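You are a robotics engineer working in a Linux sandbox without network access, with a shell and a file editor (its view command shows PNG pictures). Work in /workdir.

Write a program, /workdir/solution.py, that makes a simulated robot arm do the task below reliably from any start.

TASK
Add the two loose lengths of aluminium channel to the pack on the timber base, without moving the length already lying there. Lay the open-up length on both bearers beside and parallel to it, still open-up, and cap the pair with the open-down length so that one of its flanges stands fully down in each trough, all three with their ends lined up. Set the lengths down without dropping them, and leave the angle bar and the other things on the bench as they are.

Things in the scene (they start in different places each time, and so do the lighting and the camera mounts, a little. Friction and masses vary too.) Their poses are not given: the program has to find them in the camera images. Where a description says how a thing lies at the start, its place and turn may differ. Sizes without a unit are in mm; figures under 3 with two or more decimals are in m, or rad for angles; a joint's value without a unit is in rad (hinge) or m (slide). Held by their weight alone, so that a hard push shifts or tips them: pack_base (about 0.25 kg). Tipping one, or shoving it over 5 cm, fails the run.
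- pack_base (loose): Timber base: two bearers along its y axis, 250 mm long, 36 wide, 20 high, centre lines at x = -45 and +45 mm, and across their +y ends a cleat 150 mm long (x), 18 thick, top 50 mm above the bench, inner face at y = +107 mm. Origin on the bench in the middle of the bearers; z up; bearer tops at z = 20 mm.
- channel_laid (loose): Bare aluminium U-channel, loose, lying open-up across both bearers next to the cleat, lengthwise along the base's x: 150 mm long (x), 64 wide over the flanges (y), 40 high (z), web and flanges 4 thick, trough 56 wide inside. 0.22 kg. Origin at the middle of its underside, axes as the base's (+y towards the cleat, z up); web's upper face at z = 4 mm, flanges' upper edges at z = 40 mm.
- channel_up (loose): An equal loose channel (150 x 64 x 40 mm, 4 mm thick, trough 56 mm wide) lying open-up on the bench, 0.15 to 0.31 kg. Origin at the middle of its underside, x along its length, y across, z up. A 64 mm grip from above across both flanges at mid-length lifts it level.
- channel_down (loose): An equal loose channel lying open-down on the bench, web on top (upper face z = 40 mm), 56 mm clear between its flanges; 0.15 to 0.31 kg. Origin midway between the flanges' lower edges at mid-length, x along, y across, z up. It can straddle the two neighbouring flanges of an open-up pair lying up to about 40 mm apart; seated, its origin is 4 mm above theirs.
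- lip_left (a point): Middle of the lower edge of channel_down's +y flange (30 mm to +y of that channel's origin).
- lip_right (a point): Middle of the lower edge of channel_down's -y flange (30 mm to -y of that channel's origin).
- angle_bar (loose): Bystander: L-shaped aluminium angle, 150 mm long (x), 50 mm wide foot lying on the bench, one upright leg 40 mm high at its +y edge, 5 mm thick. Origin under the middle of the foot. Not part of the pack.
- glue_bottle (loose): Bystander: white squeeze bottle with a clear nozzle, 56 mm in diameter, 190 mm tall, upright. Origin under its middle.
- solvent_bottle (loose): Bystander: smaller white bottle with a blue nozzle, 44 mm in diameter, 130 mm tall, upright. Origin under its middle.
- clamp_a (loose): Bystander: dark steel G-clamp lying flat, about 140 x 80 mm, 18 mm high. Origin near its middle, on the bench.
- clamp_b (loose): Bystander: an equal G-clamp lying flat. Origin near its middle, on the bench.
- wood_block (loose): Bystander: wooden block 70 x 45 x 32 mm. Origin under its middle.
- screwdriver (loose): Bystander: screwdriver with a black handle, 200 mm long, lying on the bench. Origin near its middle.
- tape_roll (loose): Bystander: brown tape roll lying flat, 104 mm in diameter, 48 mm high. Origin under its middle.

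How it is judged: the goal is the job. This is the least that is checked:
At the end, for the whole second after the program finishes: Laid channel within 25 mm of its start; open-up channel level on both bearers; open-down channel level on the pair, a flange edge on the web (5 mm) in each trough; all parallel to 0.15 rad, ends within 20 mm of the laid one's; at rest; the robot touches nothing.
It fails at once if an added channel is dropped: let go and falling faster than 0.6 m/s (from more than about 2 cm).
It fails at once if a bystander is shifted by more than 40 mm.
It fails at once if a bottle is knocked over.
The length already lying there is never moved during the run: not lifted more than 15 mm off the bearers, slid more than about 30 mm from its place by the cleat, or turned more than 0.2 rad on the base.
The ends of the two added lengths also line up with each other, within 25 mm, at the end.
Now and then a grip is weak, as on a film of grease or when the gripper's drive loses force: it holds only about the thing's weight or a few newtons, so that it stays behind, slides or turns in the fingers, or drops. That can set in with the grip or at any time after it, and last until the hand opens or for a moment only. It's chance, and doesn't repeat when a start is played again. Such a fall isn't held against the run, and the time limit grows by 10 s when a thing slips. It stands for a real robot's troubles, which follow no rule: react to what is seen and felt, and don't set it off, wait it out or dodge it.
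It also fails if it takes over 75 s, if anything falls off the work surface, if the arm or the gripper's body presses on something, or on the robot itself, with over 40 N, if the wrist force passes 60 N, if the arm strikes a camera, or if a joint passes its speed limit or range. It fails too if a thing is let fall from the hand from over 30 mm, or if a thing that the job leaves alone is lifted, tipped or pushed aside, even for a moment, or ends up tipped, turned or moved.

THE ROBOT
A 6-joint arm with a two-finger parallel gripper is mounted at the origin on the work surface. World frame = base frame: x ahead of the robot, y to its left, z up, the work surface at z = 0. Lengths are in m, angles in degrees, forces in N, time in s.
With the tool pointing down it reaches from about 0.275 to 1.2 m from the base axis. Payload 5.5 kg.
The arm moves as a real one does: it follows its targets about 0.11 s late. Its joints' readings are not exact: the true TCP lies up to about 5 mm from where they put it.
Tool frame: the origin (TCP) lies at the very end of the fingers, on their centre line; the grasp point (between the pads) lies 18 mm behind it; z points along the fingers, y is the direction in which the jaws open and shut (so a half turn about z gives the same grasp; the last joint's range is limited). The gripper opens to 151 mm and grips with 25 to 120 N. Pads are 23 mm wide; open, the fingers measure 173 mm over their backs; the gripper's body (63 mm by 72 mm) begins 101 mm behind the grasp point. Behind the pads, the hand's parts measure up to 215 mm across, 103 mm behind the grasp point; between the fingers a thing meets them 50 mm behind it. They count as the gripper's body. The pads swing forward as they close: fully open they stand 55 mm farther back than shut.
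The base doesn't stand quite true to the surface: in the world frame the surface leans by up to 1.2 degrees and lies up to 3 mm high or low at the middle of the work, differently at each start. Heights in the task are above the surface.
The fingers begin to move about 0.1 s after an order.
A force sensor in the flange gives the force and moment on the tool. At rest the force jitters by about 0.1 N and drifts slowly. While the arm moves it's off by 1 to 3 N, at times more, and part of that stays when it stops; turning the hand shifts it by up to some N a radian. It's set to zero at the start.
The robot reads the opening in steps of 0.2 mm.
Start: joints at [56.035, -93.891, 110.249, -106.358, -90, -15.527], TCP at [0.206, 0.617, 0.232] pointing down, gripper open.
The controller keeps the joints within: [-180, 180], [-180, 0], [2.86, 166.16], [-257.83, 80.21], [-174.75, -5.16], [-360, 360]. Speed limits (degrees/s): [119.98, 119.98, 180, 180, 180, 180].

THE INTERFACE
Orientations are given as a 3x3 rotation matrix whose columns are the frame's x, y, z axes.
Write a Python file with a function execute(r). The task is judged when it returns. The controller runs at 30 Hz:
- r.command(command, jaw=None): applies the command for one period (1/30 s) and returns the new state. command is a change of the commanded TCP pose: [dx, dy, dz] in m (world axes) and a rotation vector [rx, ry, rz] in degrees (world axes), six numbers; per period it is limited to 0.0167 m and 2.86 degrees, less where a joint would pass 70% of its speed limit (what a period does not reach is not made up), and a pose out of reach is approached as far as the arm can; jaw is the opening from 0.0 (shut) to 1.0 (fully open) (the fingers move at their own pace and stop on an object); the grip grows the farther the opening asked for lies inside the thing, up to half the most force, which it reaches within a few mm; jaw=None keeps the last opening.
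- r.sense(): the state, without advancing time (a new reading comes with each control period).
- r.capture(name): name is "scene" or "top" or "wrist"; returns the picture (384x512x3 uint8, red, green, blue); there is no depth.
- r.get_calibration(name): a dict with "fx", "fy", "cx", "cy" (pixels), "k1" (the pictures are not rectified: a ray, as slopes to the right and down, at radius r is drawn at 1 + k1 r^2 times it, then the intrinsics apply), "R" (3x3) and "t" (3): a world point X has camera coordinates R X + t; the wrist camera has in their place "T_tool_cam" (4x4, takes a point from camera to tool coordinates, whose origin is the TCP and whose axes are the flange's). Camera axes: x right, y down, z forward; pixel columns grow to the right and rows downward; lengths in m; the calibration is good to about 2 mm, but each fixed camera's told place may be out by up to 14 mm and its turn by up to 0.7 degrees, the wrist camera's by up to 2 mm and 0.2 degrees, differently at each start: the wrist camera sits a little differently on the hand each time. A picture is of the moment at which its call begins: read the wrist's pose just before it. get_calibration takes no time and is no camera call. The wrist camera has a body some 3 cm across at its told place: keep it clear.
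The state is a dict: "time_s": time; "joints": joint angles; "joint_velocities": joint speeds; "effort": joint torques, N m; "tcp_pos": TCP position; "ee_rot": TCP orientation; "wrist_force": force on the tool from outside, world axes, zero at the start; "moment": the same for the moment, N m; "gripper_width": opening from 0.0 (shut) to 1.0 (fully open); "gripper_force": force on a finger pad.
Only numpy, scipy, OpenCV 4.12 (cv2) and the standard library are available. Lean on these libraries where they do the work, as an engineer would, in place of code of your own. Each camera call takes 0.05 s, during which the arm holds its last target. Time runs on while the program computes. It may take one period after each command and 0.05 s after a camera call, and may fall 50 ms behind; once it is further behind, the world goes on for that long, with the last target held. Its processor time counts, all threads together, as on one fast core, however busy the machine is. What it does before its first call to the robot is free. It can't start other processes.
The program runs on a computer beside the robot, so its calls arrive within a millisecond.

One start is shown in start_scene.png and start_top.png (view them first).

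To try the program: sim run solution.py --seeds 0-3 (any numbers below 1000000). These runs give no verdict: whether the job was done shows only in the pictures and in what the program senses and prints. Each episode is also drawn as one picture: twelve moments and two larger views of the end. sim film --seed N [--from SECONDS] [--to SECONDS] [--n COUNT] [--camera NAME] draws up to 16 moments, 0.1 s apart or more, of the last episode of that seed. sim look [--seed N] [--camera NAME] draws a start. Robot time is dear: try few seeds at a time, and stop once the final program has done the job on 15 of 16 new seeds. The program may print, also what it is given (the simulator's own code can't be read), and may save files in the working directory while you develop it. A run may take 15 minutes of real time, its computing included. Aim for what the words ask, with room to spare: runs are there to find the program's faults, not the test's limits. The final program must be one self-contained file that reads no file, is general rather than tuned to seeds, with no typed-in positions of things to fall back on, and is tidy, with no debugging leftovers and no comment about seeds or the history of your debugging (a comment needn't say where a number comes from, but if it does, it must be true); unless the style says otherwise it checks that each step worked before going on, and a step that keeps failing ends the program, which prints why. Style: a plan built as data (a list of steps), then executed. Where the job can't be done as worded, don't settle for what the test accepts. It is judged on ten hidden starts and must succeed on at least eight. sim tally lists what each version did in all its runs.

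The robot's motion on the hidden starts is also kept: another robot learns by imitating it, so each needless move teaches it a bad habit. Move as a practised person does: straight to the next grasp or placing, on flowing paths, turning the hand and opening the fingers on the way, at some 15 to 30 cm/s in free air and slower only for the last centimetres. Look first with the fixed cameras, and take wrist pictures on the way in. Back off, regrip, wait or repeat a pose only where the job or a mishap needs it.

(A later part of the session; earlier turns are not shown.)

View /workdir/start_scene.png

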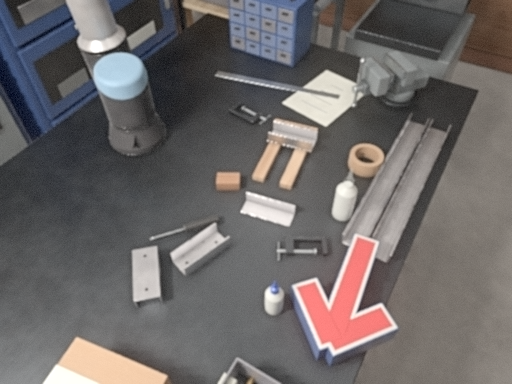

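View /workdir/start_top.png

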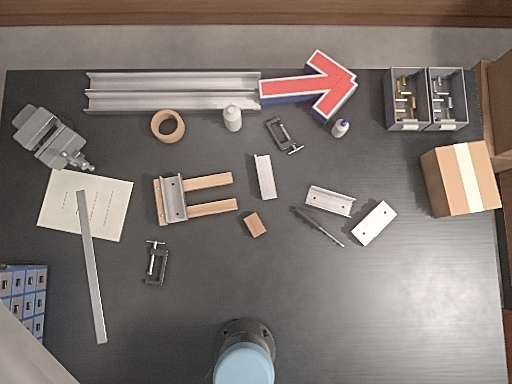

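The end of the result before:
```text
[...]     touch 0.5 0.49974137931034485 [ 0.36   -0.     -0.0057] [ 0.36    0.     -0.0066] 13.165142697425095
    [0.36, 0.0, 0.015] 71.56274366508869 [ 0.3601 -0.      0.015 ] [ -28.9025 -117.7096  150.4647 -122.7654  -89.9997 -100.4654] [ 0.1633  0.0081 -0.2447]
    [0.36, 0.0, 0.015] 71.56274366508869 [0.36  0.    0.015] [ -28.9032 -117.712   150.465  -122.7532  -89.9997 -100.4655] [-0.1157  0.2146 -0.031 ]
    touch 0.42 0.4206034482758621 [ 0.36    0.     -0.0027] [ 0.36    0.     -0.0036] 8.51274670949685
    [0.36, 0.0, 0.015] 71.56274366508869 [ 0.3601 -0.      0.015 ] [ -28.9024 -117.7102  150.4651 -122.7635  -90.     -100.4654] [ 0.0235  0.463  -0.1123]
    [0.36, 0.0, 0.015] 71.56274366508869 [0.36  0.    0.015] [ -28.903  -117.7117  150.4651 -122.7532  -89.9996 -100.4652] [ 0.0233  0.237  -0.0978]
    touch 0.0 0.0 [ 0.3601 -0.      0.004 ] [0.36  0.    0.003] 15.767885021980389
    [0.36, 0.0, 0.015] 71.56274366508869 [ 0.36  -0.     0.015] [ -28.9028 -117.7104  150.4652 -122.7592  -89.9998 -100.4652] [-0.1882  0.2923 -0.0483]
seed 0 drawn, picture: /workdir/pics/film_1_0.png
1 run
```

```bash
cd /workdir; python3 -c "
import cv2,numpy as np,pickle
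D=pickle.load(open('data/probe0.pk','rb'))
print(len(D['shots']))
im=[i[...,::-1] for s,i in D['shots']]
for s,i in D['shots']: print(np.round(s['tcp_pos'],3))
while len(im)%4: im.append(im[0]*0)
cv2.imwrite('m.png',np.vstack([np.hstack(im[i:i+4]) for i in range(0,len(im),4)]))
cv2.imwrite('m2.png',np.vstack([cv2.resize(D['top'][100:280,120:420,::-1],None,fx=4,fy=4,interpolation=cv2.INTER_CUBIC),cv2.resize(D['scene'][100:340,100:400,::-1],None,fx=4,fy=4,interpolation=cv2.INTER_CUBIC)]))
"
```

View /workdir/m.png

View /workdir/m2.png

View /workdir/pics/film_1_0.png

```text
15
[0.42 0.35 0.27]
[0.427 0.333 0.268]
[0.453 0.267 0.262]
[0.484 0.19  0.254]
[0.5  0.15 0.25]
[0.5   0.108 0.25 ]
[ 0.5   -0.013  0.25 ]
[ 0.5   -0.096  0.25 ]
[ 0.5  -0.1   0.25]
[ 0.5  -0.3   0.25]
[0.36 0.   0.1 ]
[0.36  0.    0.015]
[0.36  0.    0.015]
[0.36  0.    0.015]
[0.36  0.    0.015]
```

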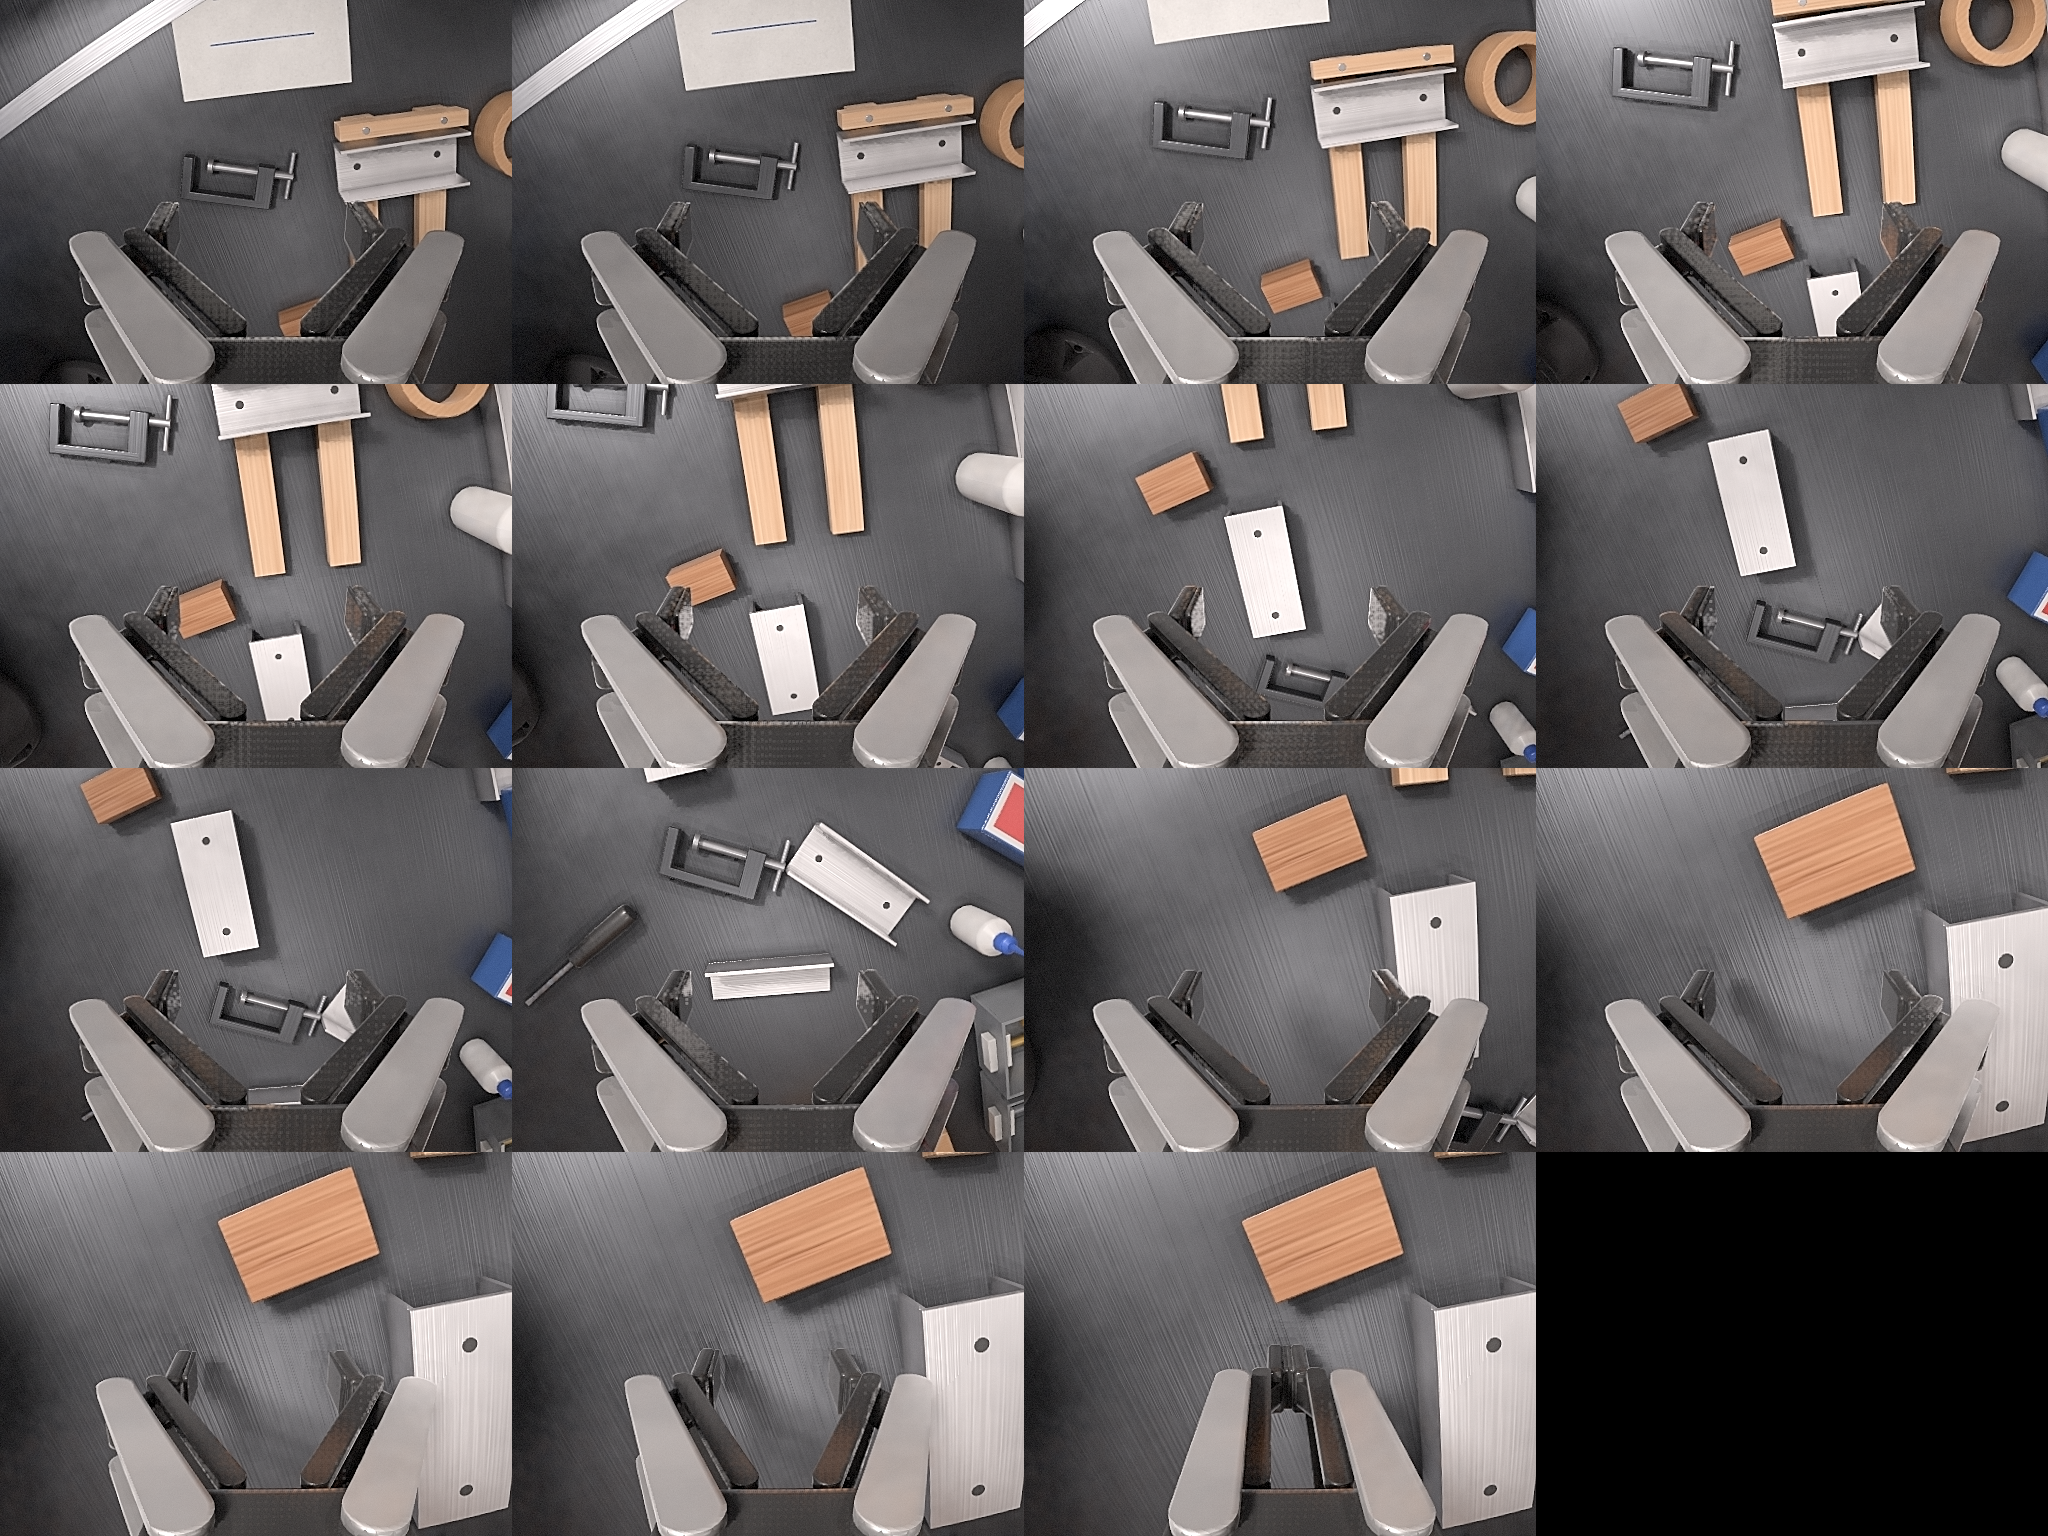

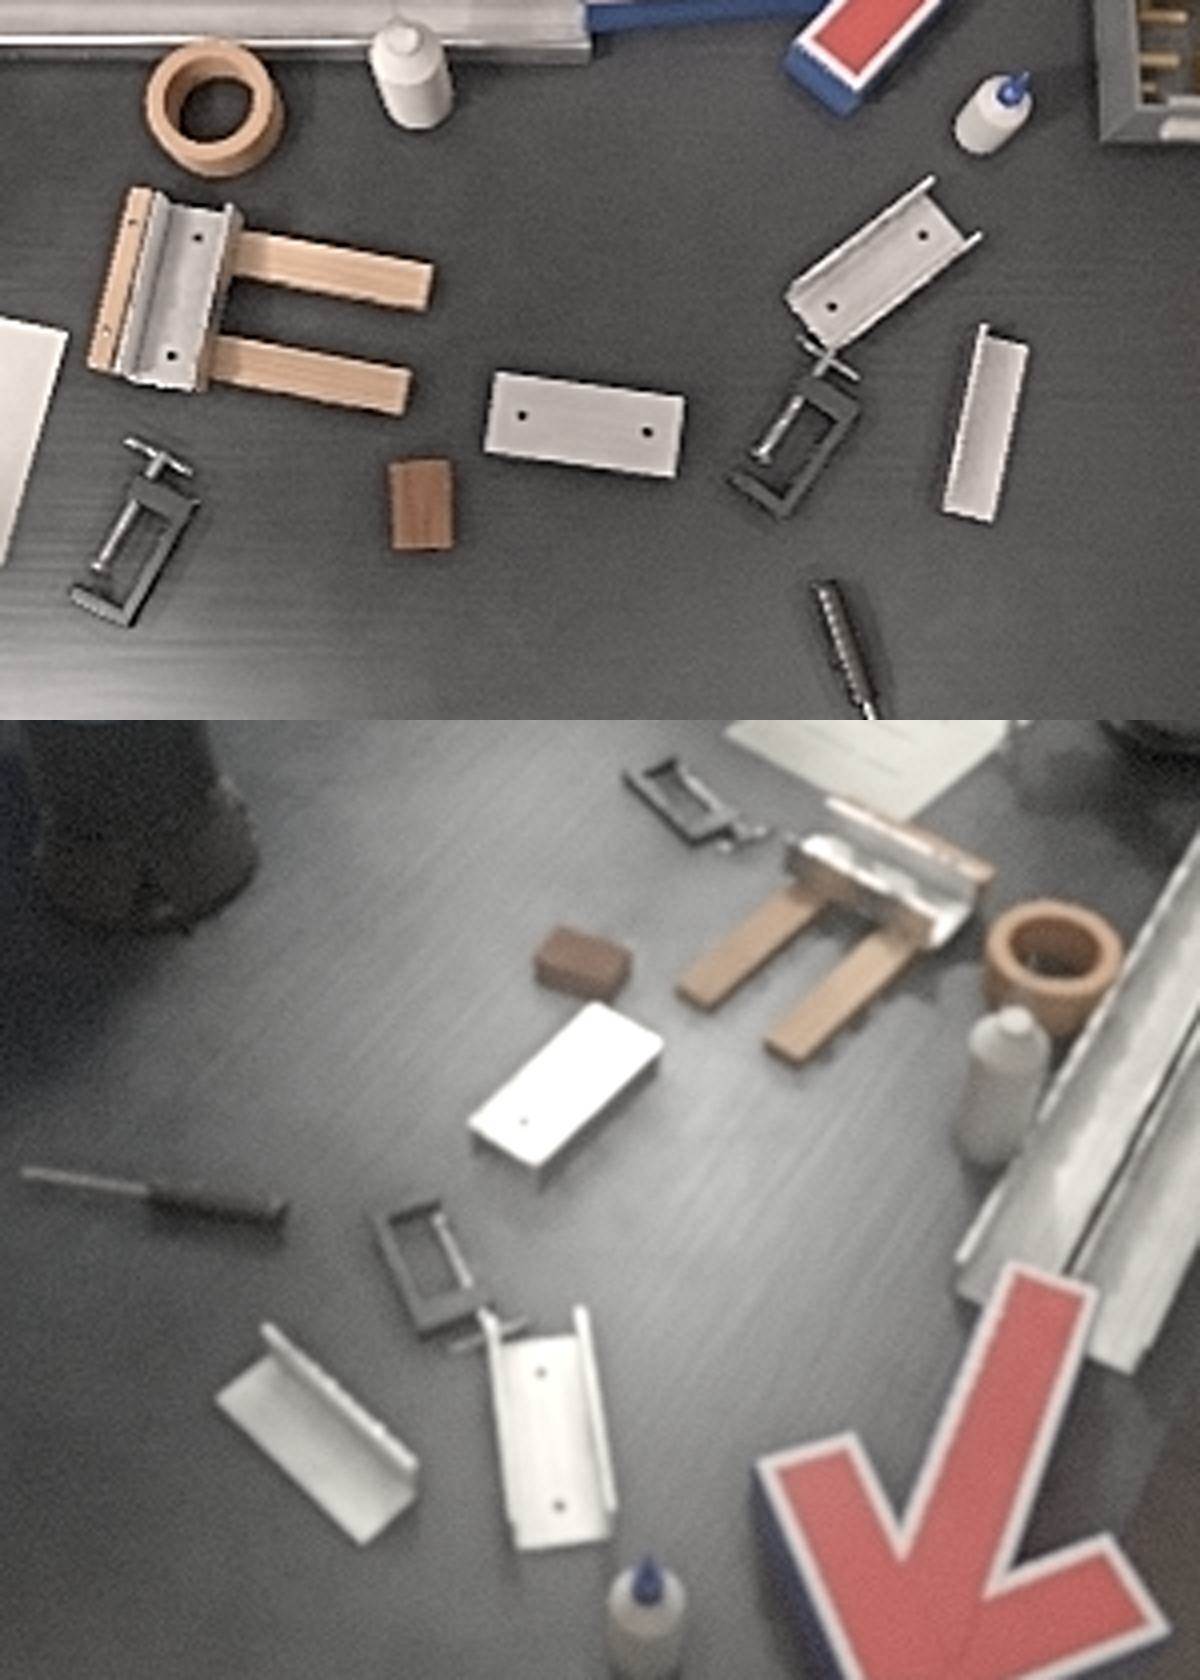

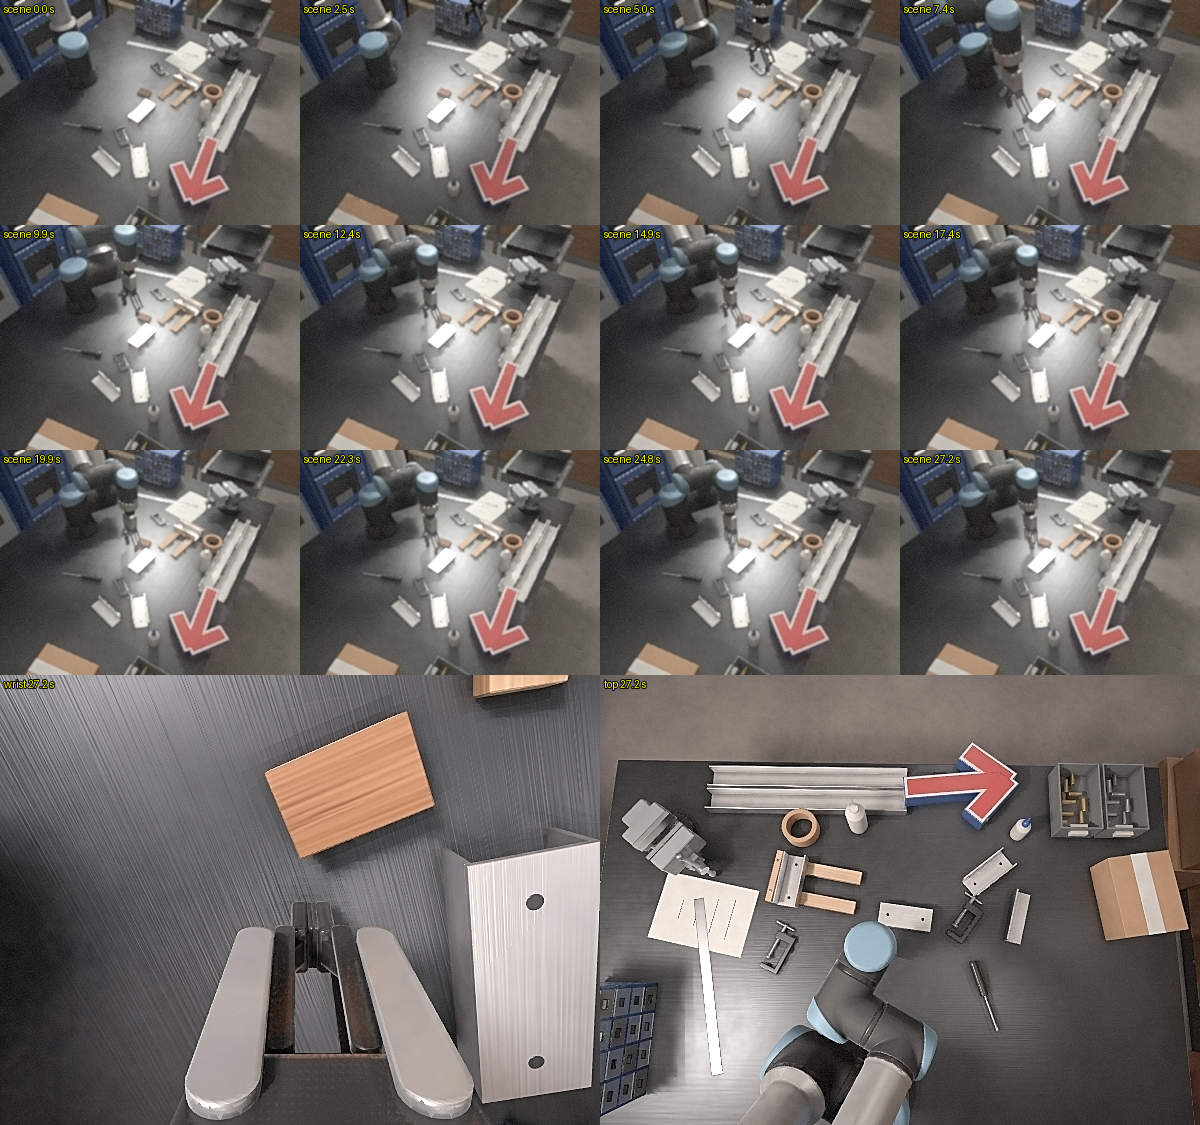

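```bash
cd /workdir; mkdir -p looks; for s in $(seq 0 47); do f=$(sim look --seed $s --camera top | sed 's/picture: //'); mv $f looks/top_$s.png; done; python3 -c "
import cv2,numpy as np
im=[cv2.resize(cv2.imread(f'looks/top_{i}.png')[90:280,120:450],None,fx=1.5,fy=1.5,interpolation=cv2.INTER_CUBIC) for i in range(48)]
for k in range(2): cv2.imwrite(f'm{k}.png',np.vstack([np.hstack(im[i:i+4]) for i in range(24*k,24*k+24,4)]))
import pickle
D=pickle.load(open('data/probe0.pk','rb'))
L=D['log']
for i,(p,j,s) in enumerate(L):
  if abs(s['wrist_force'][2])>4 and L[i-1][2]['wrist_force'][2]<4:
    for p,j,s in L[i-3:i+10]: print(round(s['time_s'],3),round(p[2]*1e3,2),round(s['tcp_pos'][2]*1e3,2),np.round(s['wrist_force'],1))
    print()
for p,j,s in L[:110:2]: print(round(s['time_s'],3),np.round(p*1e3,1),np.round(s['tcp_pos']*1e3,1),np.round(s['wrist_force'],1),round(s['gripper_width'],3))
"
```

View /workdir/m0.png

View /workdir/m1.png

```text
14.4 -11.4 -10.48 [ 0.1 -0.3  0.2]
14.433 -11.7 -10.78 [-0.1 -0.2 -0.1]
14.467 -12.0 -11.08 [ 0.  -0.1  0.4]
14.5 -12.3 -11.38 [-1.8  0.9  8.7]
14.533 -11.48 -11.5 [-10.4   5.3  29.3]
14.567 -9.11 -11.47 [-11.    5.5  26.8]
14.6 -5.47 -11.13 [ 0.2 -0.1 -1.2]
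14.633 -1.02 -10.08 [-0.1 -0.2 -2.1]
14.667 3.72 -7.91 [-0.2  0.2 -1.6]
14.7 8.18 -4.73 [-0.2  0.2 -1.8]
14.733 11.81 -0.84 [-0.3 -0.2 -0.6]
14.767 14.18 3.32 [-0.   0.6  1.1]
14.8 15.0 7.25 [-0.3 -0.   1.4]

18.483 -5.7 -4.78 [-0.  -0.2  0.2]
18.517 -6.0 -5.08 [-0.1 -0.1  0.5]
18.55 -6.3 -5.38 [-0.1  0.2  0.6]
18.583 -6.6 -5.67 [-3.2  1.3 13.1]
18.617 -5.95 -5.76 [-11.6   5.8  30.2]
18.65 -4.07 -5.74 [-12.7   6.6  29.8]
18.683 -1.2 -5.48 [-1.2  0.8  0.4]
18.717 2.32 -4.74 [-0.2  0.2 -1.4]
18.75 6.08 -3.08 [-0.2 -0.1 -1.2]
18.783 9.6 -0.58 [-0.2  0.4 -0.5]
18.817 12.47 2.49 [-0.4  1.4 -0.6]
18.85 14.35 5.77 [-0.3  0.6 -0.3]
18.883 15.0 8.88 [0.3 0.6 0.7]

22.233 -2.7 -1.78 [-0.4  0.2  0.5]
22.267 -3.0 -2.08 [-0.2  0.4  0.5]
22.3 -3.3 -2.38 [-0.1  0.5  0.2]
22.333 -3.6 -2.68 [-1.7  1.1  8.3]
22.367 -3.04 -2.78 [-10.7   5.9  28.2]
22.4 -1.42 -2.77 [-12.2   6.5  28.8]
22.433 1.05 -2.55 [-2.1  1.9  2.6]
22.467 4.09 -1.94 [-0.4  0.5 -1.3]
22.5 7.31 -0.54 [-0.3  0.2 -1. ]
22.533 10.35 1.59 [-0.2  0.3 -1. ]
22.567 12.82 4.23 [-0.4  0.2  0. ]
22.6 14.44 7.06 [-1.   0.4  0.4]
22.633 15.0 9.73 [-0.8 -0.4  0.6]

25.25 3.9 4.82 [ 0.1 -0.4  0.3]
25.283 3.6 4.52 [-0.1 -0.2  0.4]
25.317 3.3 4.22 [-0.2  0.1  0.3]
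25.35 3.0 4.01 [-5.6  2.7 15.7]
25.383 3.36 3.95 [-14.8   7.2  34.3]
25.417 4.4 3.95 [-17.    8.4  37.2]
25.45 6.0 4.07 [-9.6  4.9 18.7]
25.483 7.96 4.38 [-0.2  0.2 -0.8]
25.517 10.04 5.14 [-0.  -0.1 -1.1]
25.55 12.0 6.43 [-0.  -0.2 -0.9]
25.583 13.6 8.09 [ 0.8 -0.1 -0.9]
25.617 14.64 9.89 [ 0.1 -0.1 -0.1]
25.65 15.0 11.61 [-0.1  0.2  0.2]

0.133 [205.7 616.5 232. ] [205.6 616.6 232. ] [-0.1 -0.1  0.1] 0.999
0.2 [206.9 615.1 232.2] [205.7 616.5 232. ] [-0.7  0.5 -0.2] 0.999
0.267 [209.1 612.2 232.6] [206.4 615.6 232.2] [-0.5  0.3 -0.3] 0.958
0.333 [212.5 608.1 233.2] [208.1 613.4 232.4] [-1.   0.8 -0. ] 0.906
0.4 [216.9 602.6 234. ] [210.9 610.  232.9] [-1.1  0.8  0.3] 0.841
0.467 [222.3 595.8 235. ] [214.8 605.2 233.6] [-0.8  0.8 -0.4] 0.768
0.533 [228.7 587.9 236.1] [219.7 599.1 234.5] [-0.8  1.4 -1.3] 0.684
0.6 [236.  578.8 237.4] [225.6 591.8 235.5] [-1.2  0.5 -0.3] 0.621
0.667 [244.1 568.7 238.8] [232.4 583.4 236.7] [-0.8  1.1  0.2] 0.62
0.733 [252.9 557.7 240.4] [240.1 573.9 238.1] [-1.3  0.2 -0.3] 0.62
0.8 [262.4 546.  242.1] [248.5 563.4 239.6] [-1.   0.9 -0.7] 0.62
0.867 [272.4 533.5 243.8] [257.6 552.1 241.2] [-0.8  0.  -0.8] 0.62
0.933 [282.8 520.6 245.7] [267.3 540.  243. ] [-0.7  0.2 -1.3] 0.62
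1.0 [293.6 507.2 247.6] [277.5 527.4 244.8] [-0.3  0.7 -0.9] 0.62
1.067 [304.5 493.6 249.5] [288.1 514.3 246.6] [-0.6  1.7 -0. ] 0.62
1.133 [315.6 479.9 251.5] [298.9 500.8 248.6] [ 0.2  1.1 -0.4] 0.62
1.2 [326.6 466.2 253.4] [309.9 487.2 250.5] [ 0.7  1.2 -0.5] 0.62
1.267 [337.4 452.7 255.4] [320.9 473.5 252.5] [-0.6  0.5 -0.2] 0.62
1.333 [348.  439.5 257.2] [331.8 460.  254.4] [-1.3  0.5 -0.5] 0.62
1.4 [358.2 426.8 259.1] [342.5 446.7 256.3] [-0.1  1.5 -0.6] 0.62
1.467 [368.  414.7 260.8] [352.9 433.7 258.1] [ 0.   0.1 -0.3] 0.62
1.533 [377.1 403.3 262.4] [362.9 421.3 259.9] [-0.9  0.7 -0.5] 0.62
1.6 [385.6 392.8 263.9] [372.3 409.6 261.6] [0.1 0.9 0.1] 0.62
1.667 [393.3 383.2 265.3] [381.1 398.6 263.1] [ 0.5 -0.5  0.1] 0.62
1.733 [400.2 374.7 266.5] [389.2 388.5 264.6] [ 0.8  0.5 -0.1] 0.62
1.8 [406.1 367.3 267.5] [396.5 379.4 265.8] [-0.4  0.1 -0.3] 0.62
1.867 [411.  361.2 268.4] [402.9 371.5 267. ] [ 0.5 -0.2 -0.1] 0.62
1.933 [414.9 356.3 269.1] [408.3 364.7 267.9] [ 0.9 -0.1  0.3] 0.62
2.0 [417.7 352.8 269.6] [412.7 359.2 268.7] [ 0.1 -0.4 -0. ] 0.62
2.067 [419.4 350.7 269.9] [416.1 354.9 269.3] [ 0.2 -0.7 -0.5] 0.62
2.133 [420. 350. 270.] [418.4 352.1 269.7] [ 0.1 -0.1 -0. ] 0.62
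2.2 [420. 350. 270.] [419.6 350.6 269.9] [-0.3 -0.1 -0. ] 0.62
2.267 [420. 350. 270.] [419.9 350.1 270. ] [-0.4  0.2  0. ] 0.62
2.333 [420. 350. 270.] [420. 350. 270.] [-0.3  0.6 -0.2] 0.62
2.4 [420. 350. 270.] [420. 350. 270.] [-0.5  0.6 -0.1] 0.62
2.517 [420.5 348.6 269.9] [420. 350. 270.] [-0.6  0.6 -0.2] 0.62
2.583 [422.2 344.6 269.5] [420.4 349.1 269.9] [-0.5  1.2  0.1] 0.62
2.65 [424.8 337.9 268.8] [421.5 346.3 269.6] [-0.3  1.3 -0. ] 0.62
2.717 [428.4 328.9 267.9] [423.6 341.  269.1] [-0.4  2.4 -0.8] 0.62
2.783 [432.9 317.7 266.8] [426.8 333.2 268.3] [ 0.4  1.4 -1.2] 0.62
2.9 [438.1 304.7 265.5] [432.3 319.3 266.9] [-0.5  1.6  0.3] 0.62
2.967 [443.9 290.2 264. ] [436.1 310.1 266.1] [-0.4  2.3  0.7] 0.62
3.033 [450.2 274.5 262.5] [441.2 297.3 264.8] [0.1 0.5 1.4] 0.62
3.1 [456.7 258.3 260.8] [447.1 282.6 263.3] [0.5 1.8 0.5] 0.62
3.167 [463.3 241.7 259.2] [453.5 266.8 261.7] [-0.8  0.5 -0.7] 0.62
3.283 [469.8 225.5 257.5] [462.4 244.3 259.4] [-0.7  1.8 -0.1] 0.62
3.35 [476.1 209.8 256. ] [467.2 232.4 258.3] [-1.   0.2  0.4] 0.62
3.417 [481.9 195.3 254.5] [473.  217.9 256.8] [-1.3  0.1  0.6] 0.62
3.483 [487.1 182.3 253.2] [478.9 203.2 255.3] [ 0.   0.9 -0.5] 0.62
3.55 [491.6 171.1 252.1] [484.4 189.5 254. ] [ 0.4 -1.1 -0.9] 0.62
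3.667 [495.2 162.1 251.2] [490.8 173.  252.2] [-0.8  0.9 -0.1] 0.62
3.733 [497.8 155.4 250.5] [493.6 166.  251.6] [-0.2  0.4 -0.1] 0.62
3.8 [499.5 151.4 250.1] [496.4 159.1 250.9] [ 0.4 -0.7  0.3] 0.62
3.867 [500. 150. 250.] [498.4 154.  250.4] [ 0.4 -0.5 -0.5] 0.62
3.933 [500. 150. 250.] [499.5 151.2 250.1] [-0.3 -0.1 -0.6] 0.62
```

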